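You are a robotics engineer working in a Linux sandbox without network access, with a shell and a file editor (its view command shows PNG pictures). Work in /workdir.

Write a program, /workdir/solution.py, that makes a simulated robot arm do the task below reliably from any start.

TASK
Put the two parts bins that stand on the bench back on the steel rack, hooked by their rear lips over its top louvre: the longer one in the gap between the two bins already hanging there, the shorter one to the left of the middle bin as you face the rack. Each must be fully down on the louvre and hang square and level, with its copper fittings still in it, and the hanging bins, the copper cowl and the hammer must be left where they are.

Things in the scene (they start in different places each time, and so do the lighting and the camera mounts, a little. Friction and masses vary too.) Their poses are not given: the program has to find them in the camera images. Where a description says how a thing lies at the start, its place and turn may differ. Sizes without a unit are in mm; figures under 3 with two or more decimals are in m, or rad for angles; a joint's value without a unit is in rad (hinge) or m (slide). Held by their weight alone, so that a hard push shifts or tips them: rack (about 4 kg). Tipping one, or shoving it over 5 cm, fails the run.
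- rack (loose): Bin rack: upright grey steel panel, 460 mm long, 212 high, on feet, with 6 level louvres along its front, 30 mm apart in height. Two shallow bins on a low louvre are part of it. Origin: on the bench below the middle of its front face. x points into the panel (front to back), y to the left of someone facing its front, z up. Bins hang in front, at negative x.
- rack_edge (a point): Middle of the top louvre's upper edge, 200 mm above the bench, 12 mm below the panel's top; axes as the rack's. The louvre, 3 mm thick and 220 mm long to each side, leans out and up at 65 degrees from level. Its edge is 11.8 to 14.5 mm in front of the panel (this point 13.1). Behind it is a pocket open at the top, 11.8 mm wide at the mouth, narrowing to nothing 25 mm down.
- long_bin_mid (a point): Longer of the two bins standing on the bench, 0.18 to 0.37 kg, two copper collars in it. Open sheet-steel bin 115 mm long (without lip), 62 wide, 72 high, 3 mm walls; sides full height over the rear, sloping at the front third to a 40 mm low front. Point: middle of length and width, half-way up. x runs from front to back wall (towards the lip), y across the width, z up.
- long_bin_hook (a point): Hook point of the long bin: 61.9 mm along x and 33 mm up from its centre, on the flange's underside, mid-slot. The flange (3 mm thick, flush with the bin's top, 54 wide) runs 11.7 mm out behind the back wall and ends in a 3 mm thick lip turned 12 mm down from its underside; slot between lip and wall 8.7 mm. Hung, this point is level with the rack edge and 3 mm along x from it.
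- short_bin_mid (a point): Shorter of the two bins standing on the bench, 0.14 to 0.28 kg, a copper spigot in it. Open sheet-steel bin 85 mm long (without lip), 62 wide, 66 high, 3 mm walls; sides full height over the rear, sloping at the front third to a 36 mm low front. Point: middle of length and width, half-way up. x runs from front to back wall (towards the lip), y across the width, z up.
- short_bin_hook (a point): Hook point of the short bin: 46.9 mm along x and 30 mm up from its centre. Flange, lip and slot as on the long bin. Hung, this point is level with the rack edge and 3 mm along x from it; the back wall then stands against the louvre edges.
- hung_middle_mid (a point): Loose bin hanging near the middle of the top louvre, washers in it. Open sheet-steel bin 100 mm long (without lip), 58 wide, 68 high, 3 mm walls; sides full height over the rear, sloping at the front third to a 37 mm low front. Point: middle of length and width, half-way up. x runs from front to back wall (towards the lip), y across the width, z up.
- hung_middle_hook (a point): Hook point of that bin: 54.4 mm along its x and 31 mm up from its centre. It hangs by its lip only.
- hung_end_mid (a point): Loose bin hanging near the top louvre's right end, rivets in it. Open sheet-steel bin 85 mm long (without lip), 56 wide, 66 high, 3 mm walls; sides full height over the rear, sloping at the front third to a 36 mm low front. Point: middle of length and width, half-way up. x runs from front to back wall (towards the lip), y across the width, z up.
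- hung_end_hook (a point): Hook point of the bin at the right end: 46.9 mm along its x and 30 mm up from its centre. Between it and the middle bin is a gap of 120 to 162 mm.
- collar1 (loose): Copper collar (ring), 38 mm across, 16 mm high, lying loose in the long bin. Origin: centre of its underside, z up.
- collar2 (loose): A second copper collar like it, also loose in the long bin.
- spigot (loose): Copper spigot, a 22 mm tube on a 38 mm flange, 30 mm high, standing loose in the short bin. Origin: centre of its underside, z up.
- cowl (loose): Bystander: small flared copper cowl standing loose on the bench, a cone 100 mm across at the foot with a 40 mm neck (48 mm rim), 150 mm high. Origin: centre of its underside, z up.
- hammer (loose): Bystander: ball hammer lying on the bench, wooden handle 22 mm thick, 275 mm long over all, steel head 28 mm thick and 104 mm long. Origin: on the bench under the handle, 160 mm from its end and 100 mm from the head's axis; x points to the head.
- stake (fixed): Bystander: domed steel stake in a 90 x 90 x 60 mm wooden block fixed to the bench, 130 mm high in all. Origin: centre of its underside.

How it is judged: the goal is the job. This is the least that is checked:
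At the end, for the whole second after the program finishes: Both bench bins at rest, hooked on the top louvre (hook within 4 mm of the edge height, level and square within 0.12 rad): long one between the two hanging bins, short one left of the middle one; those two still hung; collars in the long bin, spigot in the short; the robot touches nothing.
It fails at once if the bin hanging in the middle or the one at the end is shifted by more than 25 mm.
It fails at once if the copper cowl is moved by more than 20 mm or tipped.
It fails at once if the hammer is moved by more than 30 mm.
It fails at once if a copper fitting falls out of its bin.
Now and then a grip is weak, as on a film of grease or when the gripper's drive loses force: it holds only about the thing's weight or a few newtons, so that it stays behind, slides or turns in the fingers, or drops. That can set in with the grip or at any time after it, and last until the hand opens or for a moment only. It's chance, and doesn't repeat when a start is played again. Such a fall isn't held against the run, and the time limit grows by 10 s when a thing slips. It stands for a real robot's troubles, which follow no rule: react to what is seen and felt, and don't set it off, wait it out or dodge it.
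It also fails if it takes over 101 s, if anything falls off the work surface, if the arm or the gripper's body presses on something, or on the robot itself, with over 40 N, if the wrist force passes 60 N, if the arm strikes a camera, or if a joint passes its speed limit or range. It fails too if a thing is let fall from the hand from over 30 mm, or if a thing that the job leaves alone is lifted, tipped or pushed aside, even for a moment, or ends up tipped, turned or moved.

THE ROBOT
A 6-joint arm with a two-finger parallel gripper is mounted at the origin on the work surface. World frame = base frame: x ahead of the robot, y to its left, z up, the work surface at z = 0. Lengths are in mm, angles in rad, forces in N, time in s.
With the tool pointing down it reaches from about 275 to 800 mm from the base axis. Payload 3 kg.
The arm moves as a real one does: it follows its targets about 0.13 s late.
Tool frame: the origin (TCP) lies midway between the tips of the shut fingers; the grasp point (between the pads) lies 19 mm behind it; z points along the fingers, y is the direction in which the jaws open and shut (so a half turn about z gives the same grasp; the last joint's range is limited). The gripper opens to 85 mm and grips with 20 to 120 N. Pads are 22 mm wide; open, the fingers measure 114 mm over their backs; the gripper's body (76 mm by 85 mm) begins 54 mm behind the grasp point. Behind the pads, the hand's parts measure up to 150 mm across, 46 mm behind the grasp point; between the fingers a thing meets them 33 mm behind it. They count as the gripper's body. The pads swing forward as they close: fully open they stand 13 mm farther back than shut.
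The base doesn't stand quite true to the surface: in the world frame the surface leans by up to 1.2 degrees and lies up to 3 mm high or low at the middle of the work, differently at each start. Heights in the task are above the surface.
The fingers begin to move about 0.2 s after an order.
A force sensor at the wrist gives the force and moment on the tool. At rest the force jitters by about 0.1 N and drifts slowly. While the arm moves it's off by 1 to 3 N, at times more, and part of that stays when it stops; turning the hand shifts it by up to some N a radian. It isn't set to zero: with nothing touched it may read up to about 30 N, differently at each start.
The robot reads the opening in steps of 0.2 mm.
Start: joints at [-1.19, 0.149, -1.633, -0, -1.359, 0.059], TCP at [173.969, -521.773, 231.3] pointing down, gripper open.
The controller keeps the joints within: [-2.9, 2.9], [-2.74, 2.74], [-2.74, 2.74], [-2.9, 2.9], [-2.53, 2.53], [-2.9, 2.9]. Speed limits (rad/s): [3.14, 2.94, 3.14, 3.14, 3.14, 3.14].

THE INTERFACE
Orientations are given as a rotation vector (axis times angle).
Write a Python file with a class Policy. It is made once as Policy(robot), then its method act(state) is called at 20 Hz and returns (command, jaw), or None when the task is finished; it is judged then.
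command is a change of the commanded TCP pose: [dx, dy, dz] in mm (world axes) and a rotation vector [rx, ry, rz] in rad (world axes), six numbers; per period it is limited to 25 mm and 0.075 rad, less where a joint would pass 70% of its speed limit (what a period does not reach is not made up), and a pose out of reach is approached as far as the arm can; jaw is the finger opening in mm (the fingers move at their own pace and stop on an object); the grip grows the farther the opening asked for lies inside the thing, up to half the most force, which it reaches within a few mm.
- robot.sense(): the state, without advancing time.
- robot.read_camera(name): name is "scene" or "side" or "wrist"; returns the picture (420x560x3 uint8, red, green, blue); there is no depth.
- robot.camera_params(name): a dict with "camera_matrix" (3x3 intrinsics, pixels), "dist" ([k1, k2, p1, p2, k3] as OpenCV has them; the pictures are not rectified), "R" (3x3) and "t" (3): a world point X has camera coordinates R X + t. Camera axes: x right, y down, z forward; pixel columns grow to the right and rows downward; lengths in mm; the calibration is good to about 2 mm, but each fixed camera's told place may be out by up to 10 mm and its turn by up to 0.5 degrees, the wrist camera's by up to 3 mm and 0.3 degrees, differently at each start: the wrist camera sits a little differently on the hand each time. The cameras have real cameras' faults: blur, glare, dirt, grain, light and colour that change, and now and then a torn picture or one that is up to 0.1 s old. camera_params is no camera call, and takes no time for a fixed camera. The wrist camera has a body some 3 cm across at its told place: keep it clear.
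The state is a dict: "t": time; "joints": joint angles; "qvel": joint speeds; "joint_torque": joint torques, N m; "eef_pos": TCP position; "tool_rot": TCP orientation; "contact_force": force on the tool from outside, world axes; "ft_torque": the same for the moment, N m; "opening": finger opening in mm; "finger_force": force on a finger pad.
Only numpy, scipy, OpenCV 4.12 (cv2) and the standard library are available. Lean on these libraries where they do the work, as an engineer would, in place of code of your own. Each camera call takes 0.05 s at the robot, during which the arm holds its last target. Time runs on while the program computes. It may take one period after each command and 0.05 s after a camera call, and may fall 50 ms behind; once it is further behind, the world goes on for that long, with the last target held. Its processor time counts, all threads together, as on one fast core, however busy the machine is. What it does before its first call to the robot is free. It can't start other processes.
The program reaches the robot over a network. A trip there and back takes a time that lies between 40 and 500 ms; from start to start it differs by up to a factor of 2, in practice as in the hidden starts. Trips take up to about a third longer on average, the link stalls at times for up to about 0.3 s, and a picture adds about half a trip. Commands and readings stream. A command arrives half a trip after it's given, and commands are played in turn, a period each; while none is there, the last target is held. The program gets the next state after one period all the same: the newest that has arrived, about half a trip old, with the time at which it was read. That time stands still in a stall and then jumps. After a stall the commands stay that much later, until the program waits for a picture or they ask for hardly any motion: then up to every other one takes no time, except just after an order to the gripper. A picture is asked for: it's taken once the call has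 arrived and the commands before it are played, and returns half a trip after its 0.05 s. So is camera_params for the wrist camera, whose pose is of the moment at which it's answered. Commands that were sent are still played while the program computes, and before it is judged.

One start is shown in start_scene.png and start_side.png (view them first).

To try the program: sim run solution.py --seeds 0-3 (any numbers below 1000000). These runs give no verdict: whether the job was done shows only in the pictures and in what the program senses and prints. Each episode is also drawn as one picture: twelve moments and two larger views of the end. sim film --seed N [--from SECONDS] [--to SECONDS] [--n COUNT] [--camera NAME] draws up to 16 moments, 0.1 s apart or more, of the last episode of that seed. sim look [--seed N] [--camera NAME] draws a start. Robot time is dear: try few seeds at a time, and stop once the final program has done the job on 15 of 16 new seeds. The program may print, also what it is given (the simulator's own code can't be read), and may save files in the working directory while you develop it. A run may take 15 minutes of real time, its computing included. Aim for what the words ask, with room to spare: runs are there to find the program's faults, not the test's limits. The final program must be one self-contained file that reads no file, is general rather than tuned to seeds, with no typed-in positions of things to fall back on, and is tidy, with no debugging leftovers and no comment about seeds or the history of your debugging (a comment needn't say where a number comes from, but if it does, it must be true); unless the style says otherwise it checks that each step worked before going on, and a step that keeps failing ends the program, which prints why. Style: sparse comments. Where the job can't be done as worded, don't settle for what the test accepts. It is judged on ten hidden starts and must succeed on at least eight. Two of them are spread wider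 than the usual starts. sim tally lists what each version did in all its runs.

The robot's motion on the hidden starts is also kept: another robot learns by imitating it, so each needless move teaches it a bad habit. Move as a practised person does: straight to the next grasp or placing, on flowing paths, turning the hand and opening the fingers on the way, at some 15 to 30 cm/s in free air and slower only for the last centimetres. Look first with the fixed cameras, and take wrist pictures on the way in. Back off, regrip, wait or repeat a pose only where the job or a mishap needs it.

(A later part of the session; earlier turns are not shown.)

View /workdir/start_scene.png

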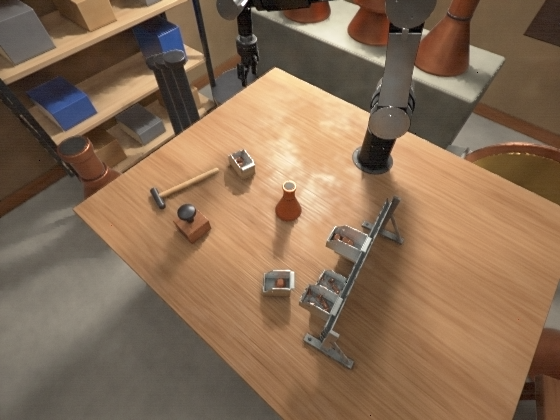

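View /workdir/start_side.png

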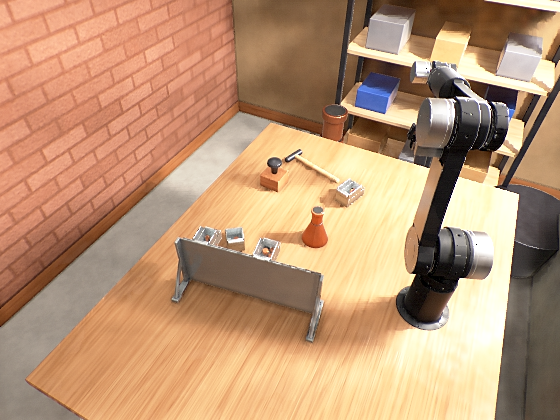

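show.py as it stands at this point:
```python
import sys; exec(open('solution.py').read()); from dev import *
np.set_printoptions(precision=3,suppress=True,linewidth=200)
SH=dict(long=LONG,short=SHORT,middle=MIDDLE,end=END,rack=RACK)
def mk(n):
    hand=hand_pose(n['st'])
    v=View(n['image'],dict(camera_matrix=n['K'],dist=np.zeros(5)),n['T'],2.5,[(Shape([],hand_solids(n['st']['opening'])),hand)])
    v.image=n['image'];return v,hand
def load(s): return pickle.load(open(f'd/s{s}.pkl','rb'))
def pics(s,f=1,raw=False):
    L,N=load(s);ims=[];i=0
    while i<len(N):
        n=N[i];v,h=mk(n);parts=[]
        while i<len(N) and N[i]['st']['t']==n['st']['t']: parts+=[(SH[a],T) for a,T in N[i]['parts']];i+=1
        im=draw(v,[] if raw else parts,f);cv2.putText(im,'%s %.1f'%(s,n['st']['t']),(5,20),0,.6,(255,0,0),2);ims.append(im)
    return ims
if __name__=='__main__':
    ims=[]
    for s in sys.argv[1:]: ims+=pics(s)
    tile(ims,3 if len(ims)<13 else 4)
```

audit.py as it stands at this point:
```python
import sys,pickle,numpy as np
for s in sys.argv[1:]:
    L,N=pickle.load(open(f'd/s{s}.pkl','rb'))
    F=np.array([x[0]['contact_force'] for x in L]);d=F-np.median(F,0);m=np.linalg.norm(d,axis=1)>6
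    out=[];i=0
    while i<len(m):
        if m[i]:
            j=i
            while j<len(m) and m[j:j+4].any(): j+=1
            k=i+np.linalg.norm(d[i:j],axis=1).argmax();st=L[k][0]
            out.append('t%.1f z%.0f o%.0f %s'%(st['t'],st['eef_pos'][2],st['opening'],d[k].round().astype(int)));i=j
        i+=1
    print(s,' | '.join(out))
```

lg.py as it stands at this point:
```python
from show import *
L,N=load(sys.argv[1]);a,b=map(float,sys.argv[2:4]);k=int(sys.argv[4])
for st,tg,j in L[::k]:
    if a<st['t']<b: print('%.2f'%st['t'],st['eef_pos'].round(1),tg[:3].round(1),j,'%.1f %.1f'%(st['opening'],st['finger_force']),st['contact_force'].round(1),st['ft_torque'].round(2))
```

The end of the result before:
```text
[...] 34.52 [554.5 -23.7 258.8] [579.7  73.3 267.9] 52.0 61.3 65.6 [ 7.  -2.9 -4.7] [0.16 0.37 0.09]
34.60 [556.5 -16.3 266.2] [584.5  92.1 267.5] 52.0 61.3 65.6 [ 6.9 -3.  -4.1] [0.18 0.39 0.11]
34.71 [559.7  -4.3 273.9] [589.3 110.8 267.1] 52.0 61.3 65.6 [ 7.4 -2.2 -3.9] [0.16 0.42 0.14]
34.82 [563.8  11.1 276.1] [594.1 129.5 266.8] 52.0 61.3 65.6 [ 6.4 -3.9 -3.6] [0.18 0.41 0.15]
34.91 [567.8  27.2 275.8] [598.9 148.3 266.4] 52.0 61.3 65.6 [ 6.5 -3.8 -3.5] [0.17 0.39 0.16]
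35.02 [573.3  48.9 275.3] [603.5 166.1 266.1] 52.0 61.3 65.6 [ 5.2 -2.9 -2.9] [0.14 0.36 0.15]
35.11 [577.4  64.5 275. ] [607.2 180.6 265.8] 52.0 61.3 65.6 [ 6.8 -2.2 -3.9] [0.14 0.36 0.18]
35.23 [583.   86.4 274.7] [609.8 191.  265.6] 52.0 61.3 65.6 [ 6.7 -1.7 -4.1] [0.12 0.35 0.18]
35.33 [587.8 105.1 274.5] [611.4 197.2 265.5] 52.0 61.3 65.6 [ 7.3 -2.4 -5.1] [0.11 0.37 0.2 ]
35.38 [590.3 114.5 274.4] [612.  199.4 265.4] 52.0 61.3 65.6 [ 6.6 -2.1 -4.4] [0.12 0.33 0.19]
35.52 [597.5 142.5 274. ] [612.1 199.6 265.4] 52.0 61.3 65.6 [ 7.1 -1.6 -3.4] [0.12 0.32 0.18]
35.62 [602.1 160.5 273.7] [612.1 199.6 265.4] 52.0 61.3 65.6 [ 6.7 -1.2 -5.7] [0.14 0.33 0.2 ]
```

```bash
cd /workdir && cat > t16.py <<'E'
from show import *
import glob
for f in sorted(glob.glob('d/s*.pkl')):
    try: L,N=pickle.load(open(f,'rb'))
    except Exception as e: continue
    ev=[];on=False;prev=0
    for st,tg,j in L:
        ff=st['finger_force']
        if j<=52 and ff>45: on=True
        if j>60: on=False
        if on and ff<40 and prev>=40: ev.append('t%.1f z%.0f tz%.0f f%.0f o%.1f'%(st['t'],st['eef_pos'][2],tg[2],ff,st['opening']))
        prev=ff
    if ev: print(f,ev)
print(len(glob.glob('d/s*.pkl')))
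E
python3 t16.py; python3 audit.py 1005; sim tally | tail -40
```

```text
d/s12.pkl ['t8.6 z183 tz192 f18 o61.8']
d/s13.pkl ['t26.2 z229 tz193 f30 o61.6']
d/s31.pkl ['t8.7 z33 tz80 f18 o61.8', 't23.7 z30 tz51 f31 o61.6']
d/s46.pkl ['t28.6 z169 tz160 f17 o61.8']
d/s5.pkl ['t8.7 z20 tz42 f35 o61.6']
d/s6.pkl ['t8.4 z32 tz55 f32 o61.6']
27
1005 t7.9 z23 o62 [-5  3 34] | t16.0 z162 o61 [1 1 8] | t20.8 z161 o61 [ 0  2 15] | t26.3 z162 o61 [-7  2 17] | t40.4 z164 o61 [-3 -1 12]
versions 1-2: 26 runs
version 3, explore.py: 1 runs, on seeds 2; peak wrist force 1 N, highest fall 0 mm, largest shift of a thing to be left alone 0 mm
version 4, dbg.py: 1 runs, on seeds 2; peak wrist force 43 N, highest fall 2 mm, largest shift of a thing to be left alone 0 mm
version 5, dbg.py: 4 runs, on seeds 4-7; peak wrist force 44 N, highest fall 32 mm, largest shift of a thing to be left alone 18 mm
version 6, dbg.py: 4 runs, on seeds 7-10; peak wrist force 28 N, highest fall 2 mm, largest shift of a thing to be left alone 2 mm
version 7, dbg.py: 6 runs, on seeds 10-15; peak wrist force 29 N, highest fall 4 mm, largest shift of a thing to be left alone 0 mm
version 8, dbg.py: 2 runs, on seeds 16-17; peak wrist force 22 N, highest fall 138 mm, largest shift of a thing to be left alone 0 mm
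version 9, dbg.py: 8 runs, on seeds 16-23; peak wrist force 32 N, highest fall 2 mm, largest shift of a thing to be left alone 0 mm
version 10, dbg.py: 2 runs, on seeds 24-25; peak wrist force 49 N, highest fall 13 mm, largest shift of a thing to be left alone 20 mm
version 11, solution.py: 8 runs, on seeds 1000-1007; peak wrist force 24 N, highest fall 2 mm, largest shift of a thing to be left alone 3 mm
version 12, dbg.py: 2 runs, on seeds 1005,1007; peak wrist force 23 N, highest fall 2 mm, largest shift of a thing to be left alone 2 mm
version 13, grab.py: 25 runs, on seeds 30-53,1007; peak wrist force 0 N, highest fall 0 mm, largest shift of a thing to be left alone 0 mm
version 14, dbg.py: 3 runs, on seeds 31,43,46; peak wrist force 27 N, highest fall 2 mm, largest shift of a thing to be left alone 1 mm
The program as it stands hasn't run.
```

```bash
cd /workdir && python3 lg.py 1005 6.8 9.2 2; echo; python3 lg.py 1005 12.5 21.5 2; python3 - <<'E'
from show import *
L,N=load(1005)
for n in N: print('%.1f'%n['st']['t'],[(a,coords(T).round(3)) for a,T in n['parts'][:1]])
E
python3 show.py 1005
```

View /workdir/v.png

```text
6.83 [ 372.9 -308.5  142. ] [ 368.7 -313.    32.9] 82.0 81.9 0.0 [ 6.6 -2.2  0.2] [0.18 0.39 0.15]
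6.96 [ 371.4 -310.   108.3] [ 368.7 -313.    25.4] 82.0 81.9 0.0 [ 7.1 -3.6 -2.1] [0.18 0.39 0.14]
7.07 [ 370.7 -310.3   84.5] [ 368.7 -313.    22.3] 82.0 81.9 0.0 [ 6.3 -3.7 -0.5] [0.2  0.38 0.13]
7.17 [ 370.9 -310.6   64.2] [ 368.7 -313.    22.6] 70.0 81.9 0.0 [ 7.  -3.3 -1.6] [0.18 0.38 0.16]
7.24 [ 370.7 -310.4   50.3] [ 368.7 -313.    23.8] 65.0 81.9 0.0 [ 6.4 -1.7 -1.9] [0.19 0.38 0.13]
7.35 [ 370.2 -310.3   35.4] [ 368.7 -313.    25. ] 60.0 81.9 0.0 [ 6.7 -1.5 -2.3] [0.18 0.39 0.16]
7.47 [ 369.7 -311.3   26.3] [ 368.7 -313.    26.2] 55.0 81.9 0.0 [ 6.9 -2.3 -1.6] [0.16 0.39 0.17]
7.57 [ 369.3 -312.2   23.2] [ 368.7 -313.    26.8] 52.0 81.9 0.0 [ 6.9 -2.4 -1.1] [0.16 0.36 0.17]
7.67 [ 369.  -312.7   23. ] [ 368.7 -313.    26.8] 52.0 81.9 0.0 [ 6.9 -2.7 -0.9] [0.17 0.4  0.15]
7.77 [ 368.8 -313.    23. ] [ 368.7 -313.    26.8] 52.0 74.1 0.0 [ 6.7 -2.7 -1. ] [0.17 0.37 0.15]
7.87 [ 368.7 -313.1   23. ] [ 368.7 -313.    26.8] 52.0 63.6 0.0 [ 6.8 -2.5 -1.3] [0.15 0.36 0.16]
8.02 [ 368.1 -312.8   24. ] [ 368.7 -313.    28.1] 52.0 61.3 65.4 [ 6.3 -2.5 -3.7] [0.2  0.39 0.13]
8.07 [ 367.8 -312.6   24.5] [ 368.7 -313.    33.9] 52.0 61.3 65.4 [ 6.3 -2.9 -3.2] [0.17 0.36 0.17]
8.20 [ 367.9 -312.7   25.5] [ 368.7 -313.    45.4] 52.0 61.3 66.2 [ 6.8 -2.6 -3.4] [0.18 0.36 0.15]
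8.28 [ 368.  -312.7   26. ] [ 368.7 -313.    62.7] 52.0 61.3 57.1 [ 6.6 -2.5 -3.5] [0.18 0.36 0.14]
8.42 [ 367.9 -312.6   26.9] [ 368.7 -313.    85.8] 52.0 61.4 45.9 [ 6.9 -2.5 -3.9] [0.18 0.36 0.16]
8.52 [ 367.  -312.    29.8] [ 368.7 -313.   112.2] 52.0 61.4 45.9 [ 7.2 -2.8 -4.4] [0.19 0.38 0.16]
8.61 [ 365.8 -311.1   36.5] [ 368.7 -313.   138.5] 52.0 61.4 45.9 [ 6.  -1.9 -4.5] [0.2  0.41 0.15]
8.71 [ 366.6 -311.7   51. ] [ 368.7 -312.8  161.5] 52.0 61.4 45.9 [ 6.2 -2.2 -4.5] [0.16 0.36 0.17]
8.80 [ 367.2 -312.1   69.1] [ 369.  -310.8  180.1] 52.0 61.4 45.9 [ 6.9 -3.6 -4.2] [0.17 0.34 0.16]
8.91 [ 367.6 -312.4   93.7] [ 369.5 -305.6  195.6] 52.0 61.4 45.9 [ 6.9 -2.2 -3.5] [0.19 0.37 0.16]
8.98 [ 367.7 -312.5  111.4] [ 370.5 -297.2  207.9] 52.0 61.4 45.9 [ 6.8 -1.7 -3.6] [0.18 0.36 0.16]
9.05 [ 367.6 -312.4  128.2] [ 371.8 -285.4  217. ] 52.0 61.4 45.9 [ 7.6 -1.3 -3.1] [0.18 0.37 0.16]

12.58 [419.  138.9 262.3] [418.6 147.4 199.5] 52.0 61.4 45.9 [ 6.3 -1.4 -3.3] [0.07 0.41 0.19]
12.69 [422.  141.9 254.7] [418.2 148.4 191.6] 52.0 61.4 45.9 [ 7.2 -2.  -1.6] [0.11 0.29 0.21]
12.78 [421.4 143.1 241. ] [418.1 148.7 188.6] 52.0 61.4 45.9 [ 6.2 -0.3 -2.1] [0.07 0.35 0.19]
12.88 [420.4 144.5 223.6] [418.1 148.7 188.3] 52.0 61.4 45.9 [ 7.7 -0.9 -3. ] [0.08 0.34 0.19]
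12.94 [419.8 145.4 214.9] [418.1 148.7 188.3] 52.0 61.4 45.9 [ 6.5 -1.1 -3.3] [0.08 0.35 0.21]
13.62 [418.2 148.6 189. ] [417.9 149.4 187.8] 52.0 61.4 45.9 [ 7.  -1.1 -3.3] [0.09 0.34 0.22]
13.75 [418.2 148.5 188.9] [417.3 151.1 186.1] 52.0 61.4 45.9 [ 6.6 -1.3 -3.4] [0.09 0.35 0.2 ]
13.85 [418.2 148.5 188.9] [416.9 152.4 183.5] 52.0 61.4 45.9 [ 6.8 -1.3 -3.5] [0.07 0.35 0.19]
13.95 [418.2 148.5 188.9] [416.8 152.8 180.6] 52.0 61.4 45.9 [ 6.9 -1.1 -3.5] [0.1  0.33 0.2 ]
13.98 [418.2 148.5 188.8] [416.8 152.9 177.7] 52.0 61.4 45.9 [ 6.4 -1.  -3.6] [0.07 0.35 0.2 ]
14.15 [417.8 150.  188.1] [416.7 153.  174.7] 52.0 61.4 45.9 [ 6.8 -0.9 -2.9] [0.08 0.34 0.21]
14.25 [417.3 151.6 185.9] [416.6 153.3 171.8] 52.0 61.4 45.9 [ 7.4 -1.4 -3.3] [0.09 0.35 0.21]
14.32 [417.  152.3 183.7] [416.4 153.9 168.9] 52.0 61.4 45.9 [ 6.8 -0.9 -3.3] [0.09 0.37 0.22]
14.43 [416.7 152.7 180.4] [416.1 154.6 166.2] 52.0 61.4 45.9 [ 6.6 -1.  -3.1] [0.07 0.34 0.19]
14.54 [416.7 152.8 177.2] [416.  155.1 164.5] 52.0 61.4 45.9 [ 7.  -1.2 -3.2] [0.09 0.34 0.2 ]
14.65 [416.7 153.  174. ] [415.9 155.1 164. ] 52.0 61.4 45.9 [ 6.6 -1.4 -3.4] [0.07 0.34 0.22]
14.75 [416.6 153.4 171.2] [415.9 155.1 163.6] 52.0 61.4 45.9 [ 6.   0.1 -2.6] [0.26 0.43 0.19]
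14.85 [416.4 154.  168.6] [415.9 155.2 163.2] 52.0 61.4 45.6 [ 6.4 -0.  -2. ] [0.29 0.43 0.19]
14.95 [416.2 154.6 166.3] [415.9 155.2 162.9] 52.0 61.4 46.1 [ 7.  -3.1  2.3] [-0.2   0.33  0.17]
15.06 [416.3 154.8 165.4] [415.9 155.1 162.7] 52.0 61.4 45.9 [ 7.3 -3.2  2.6] [-0.2   0.34  0.15]
15.15 [416.3 154.9 165. ] [416.  155.1 162.4] 52.0 61.4 45.9 [ 6.7 -2.7  2.7] [-0.14  0.33  0.14]
15.24 [416.3 155.  164.5] [416.  155.1 162.2] 52.0 61.4 45.8 [ 7.4 -2.6  2.6] [-0.1   0.29  0.11]
15.33 [416.2 155.  164. ] [416.  155.  161.9] 52.0 61.4 46.0 [ 8.  -2.5  1.4] [-0.09  0.22  0.08]
15.45 [416.2 155.  163.4] [416.  155.  161.6] 52.0 61.4 45.8 [ 8.1 -1.5  2.9] [0.   0.25 0.02]
15.53 [416.2 155.  163.3] [416.  155.  161.5] 75.0 61.4 45.8 [ 7.8 -1.7  3.8] [0.01 0.27 0.  ]
15.64 [416.2 155.  163. ] [416.  155.  161.5] 75.0 61.6 45.9 [ 7.7 -1.3  3.7] [0.05 0.29 0.01]
15.75 [416.2 155.  162.8] [416.  155.  161.5] 75.0 61.6 45.9 [ 8.  -1.   4.2] [ 0.11  0.27 -0.  ]
15.84 [416.1 155.  162.5] [416.  155.  162.8] 75.0 61.6 45.9 [ 8.2 -1.   4. ] [ 0.13  0.25 -0.  ]
15.95 [416.1 155.  162.2] [416.  155.  167.8] 75.0 61.6 45.9 [ 8.4 -1.1  4.1] [ 0.16  0.18 -0.02]
16.05 [416.1 155.  162.2] [416. 155. 176.] 75.0 61.3 67.2 [ 8.  -0.8  5.7] [ 0.29  0.34 -0.  ]
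16.15 [415.7 154.8 161.8] [416.  155.  189.1] 75.0 72.8 0.0 [ 7.7 -1.2 -0.7] [0.11 0.39 0.21]
16.15 [415.7 154.8 161.8] [416.  155.  207.1] 75.0 72.8 0.0 [ 7.7 -1.2 -0.7] [0.11 0.39 0.21]
16.15 [415.7 154.8 161.8] [416.  155.  224.1] 75.0 72.8 0.0 [ 7.7 -1.2 -0.7] [0.11 0.39 0.21]
16.45 [412.7 153.5 162.5] [416.  155.  235.6] 75.0 75.0 0.0 [ 6.9 -1.4 -1.9] [0.08 0.41 0.2 ]
16.55 [413.6 153.9 166.3] [416.  155.  241.4] 75.0 75.0 0.0 [ 7.5 -1.1 -0.6] [0.1  0.36 0.2 ]
16.66 [414.8 154.5 170.6] [416.  155.  242.6] 75.0 75.0 0.0 [ 6.5 -1.  -1.9] [0.09 0.34 0.2 ]
16.73 [414.6 154.4 177.5] [416.  155.  242.6] 75.0 75.0 0.0 [ 6.7 -1.7 -2.2] [0.1  0.35 0.19]
16.85 [415.3 154.8 195.7] [415.9 155.1 242.8] 82.0 75.0 0.0 [ 6.8 -1.8 -2.2] [0.09 0.35 0.22]
17.66 [415.5 155.  242.6] [414.7 156.2 244.8] 82.0 75.0 0.0 [ 6.6 -1.2 -1.2] [0.08 0.34 0.19]
17.76 [415.7 155.1 242.8] [412.9 157.9 247.9] 82.0 75.0 0.0 [ 6.3 -1.3 -1.2] [0.09 0.33 0.2 ]
17.84 [416.  155.3 243.2] [412.4 158.4 248.7] 82.0 75.0 0.0 [ 6.4 -1.3 -1.2] [0.09 0.35 0.21]
17.94 [416.1 155.3 243.2] [412.4 158.4 248.7] 82.0 75.0 0.0 [ 6.4 -1.1 -1.4] [0.1  0.34 0.19]
18.02 [416.1 155.1 243.3] [412.4 158.4 248.4] 82.0 75.0 0.0 [ 6.7 -1.5 -1.4] [0.07 0.3  0.21]
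19.07 [412.6 158.3 249.7] [412.4 158.3 245.4] 82.0 81.9 0.0 [ 6.9 -1.5 -1. ] [0.09 0.37 0.2 ]
19.17 [412.6 158.3 249.7] [412.5 158.2 237.2] 82.0 81.9 0.0 [ 6.9 -1.3 -0.9] [0.08 0.38 0.21]
19.23 [412.6 158.3 249.7] [412.6 158.1 225.2] 82.0 81.9 0.0 [ 7.1 -1.5 -1.1] [0.11 0.35 0.21]
19.37 [412.6 158.3 249.7] [412.7 158.  212.7] 82.0 81.9 0.0 [ 6.9 -1.4 -1.1] [0.09 0.36 0.19]
19.44 [412.6 158.3 249.7] [412.7 158.  200.1] 82.0 81.9 0.0 [ 6.6 -1.5 -0.9] [0.1  0.38 0.19]
19.57 [413.5 158.7 247.9] [412.7 157.9 187.6] 82.0 81.9 0.0 [ 6.6 -1.2  0. ] [0.11 0.34 0.19]
19.68 [413.9 158.9 236.6] [412.8 157.9 175.6] 82.0 81.9 0.0 [ 7.4 -0.4 -0.3] [0.1  0.34 0.18]
19.76 [413.1 158.5 224.4] [412.8 157.9 166.6] 82.0 81.9 0.0 [ 7.2 -0.7 -0.8] [0.08 0.36 0.2 ]
19.87 [412.4 158.2 210.4] [412.8 157.9 161.4] 82.0 81.9 0.0 [ 6.8 -1.1 -1.7] [0.06 0.36 0.19]
19.97 [412.6 158.3 200.8] [412.8 157.9 160.2] 82.0 81.9 0.0 [ 7.3 -1.3 -0.5] [0.09 0.35 0.2 ]
20.06 [413.  158.4 189.9] [412.8 157.9 161.4] 67.5 81.9 0.0 [ 6.7 -2.2 -1.1] [0.12 0.33 0.2 ]
20.16 [412.6 158.3 177.6] [412.8 157.9 162.6] 62.5 81.9 0.0 [ 7.4 -1.6 -1.3] [0.09 0.37 0.2 ]
20.27 [412.3 158.1 167.4] [412.8 157.9 163.8] 57.5 81.9 0.0 [ 6.2 -1.4 -1.5] [0.09 0.35 0.19]
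20.36 [412.3 158.1 162.5] [412.8 157.9 165. ] 52.5 81.9 0.0 [ 6.4 -0.9 -1.9] [0.08 0.35 0.19]
20.46 [412.4 158.2 161. ] [412.8 157.9 165. ] 52.0 81.9 0.0 [ 6.5 -1.1 -1.6] [0.08 0.32 0.17]
20.57 [412.4 158.2 161. ] [412.8 157.9 165. ] 52.0 80.5 0.0 [ 6.2 -1.2 -1. ] [0.11 0.32 0.18]
20.67 [412.4 158.2 161. ] [412.8 157.9 165. ] 52.0 67.3 0.0 [ 6.5 -1.2 -1.1] [0.09 0.34 0.17]
20.76 [412.8 158.1 161.2] [412.8 157.9 165. ] 52.0 62.1 4.1 [14.8  1.8  6.8] [ 0.79 -1.06  0.13]
20.84 [412.7 158.  161.4] [412.8 157.9 166.2] 52.0 61.4 62.6 [9.2 1.9 7.9] [ 0.89 -0.27  0.21]
20.94 [412.7 158.  161.4] [412.8 157.9 171.9] 52.0 61.4 62.7 [9.7 2.1 7.9] [ 0.91 -0.38  0.2 ]
21.04 [412.7 158.  161.4] [412.8 157.9 183.1] 52.0 61.4 62.7 [9.9 2.  7.4] [ 0.92 -0.41  0.2 ]
21.15 [412.7 158.  161.4] [412.8 157.6 200. ] 52.0 61.4 62.7 [9.9 2.4 7.4] [ 0.95 -0.41  0.18]
21.26 [412.7 158.  161.5] [413.2 156.1 221.5] 52.0 61.4 62.7 [10.9  2.6  7.6] [ 0.99 -0.56  0.17]
21.37 [411.9 157.7 162. ] [413.8 152.9 241.2] 52.0 61.4 65.0 [ 8.6  1.9 -2.2] [ 0.47 -0.11  0.26]
21.46 [409.6 156.4 165.8] [414.8 148.6 254.8] 52.0 61.3 66.0 [ 8.9 -8.1 -6.7] [-1.25 -0.18  0.3 ]
5.8 [('short', array([ 374.125, -315.563,   -5.973,    2.695,   -0.009,   -0.012]))]
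11.8 [('short', array([419.265, 129.287, 237.948,   1.923,   0.001,  -0.002]))]
11.8 [('rack', array([523.84 , 252.163,  -0.562,   1.928,  -0.006,  -0.   ]))]
13.5 [('short', array([418.798, 142.317, 162.161,   1.928,  -0.016,  -0.001]))]
13.5 [('rack', array([524.571, 250.888,   0.481,   1.927,  -0.006,  -0.   ]))]
17.5 [('rack', array([524.02 , 250.682,   3.44 ,   1.915,  -0.012,  -0.009]))]
18.6 [('short', array([414.838, 152.269, 132.155,   1.924,  -0.   ,  -0.014]))]
22.4 [('short', array([415.74 , 137.396, 239.855,   1.906,  -0.149,  -0.007]))]
22.4 [('rack', array([523.746, 252.897,   3.325,   1.917,  -0.012,  -0.006]))]
24.2 [('short', array([417.766, 143.409, 165.126,   1.914,  -0.026,  -0.007]))]
24.2 [('rack', array([523.512, 253.022,   1.412,   1.917,  -0.012,  -0.006]))]
27.8 [('rack', array([523.596, 253.624,   3.178,   1.915,  -0.014,  -0.001]))]
30.3 [('long', array([557.493, -37.667,  -3.892,   2.987,  -0.003,  -0.015]))]
36.3 [('long', array([613.186, 192.407, 235.353,   1.915,  -0.016,  -0.004]))]
36.3 [('rack', array([523.824, 255.407,  -0.453,   1.909,  -0.019,   0.001]))]
38.0 [('long', array([612.163, 196.978, 154.898,   1.908,  -0.03 ,  -0.001]))]
38.0 [('rack', array([524.191, 254.989,   2.904,   1.912,  -0.019,   0.001]))]
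41.8 [('rack', array([524.287, 254.152,   2.52 ,   1.914,  -0.015,  -0.002]))]
```

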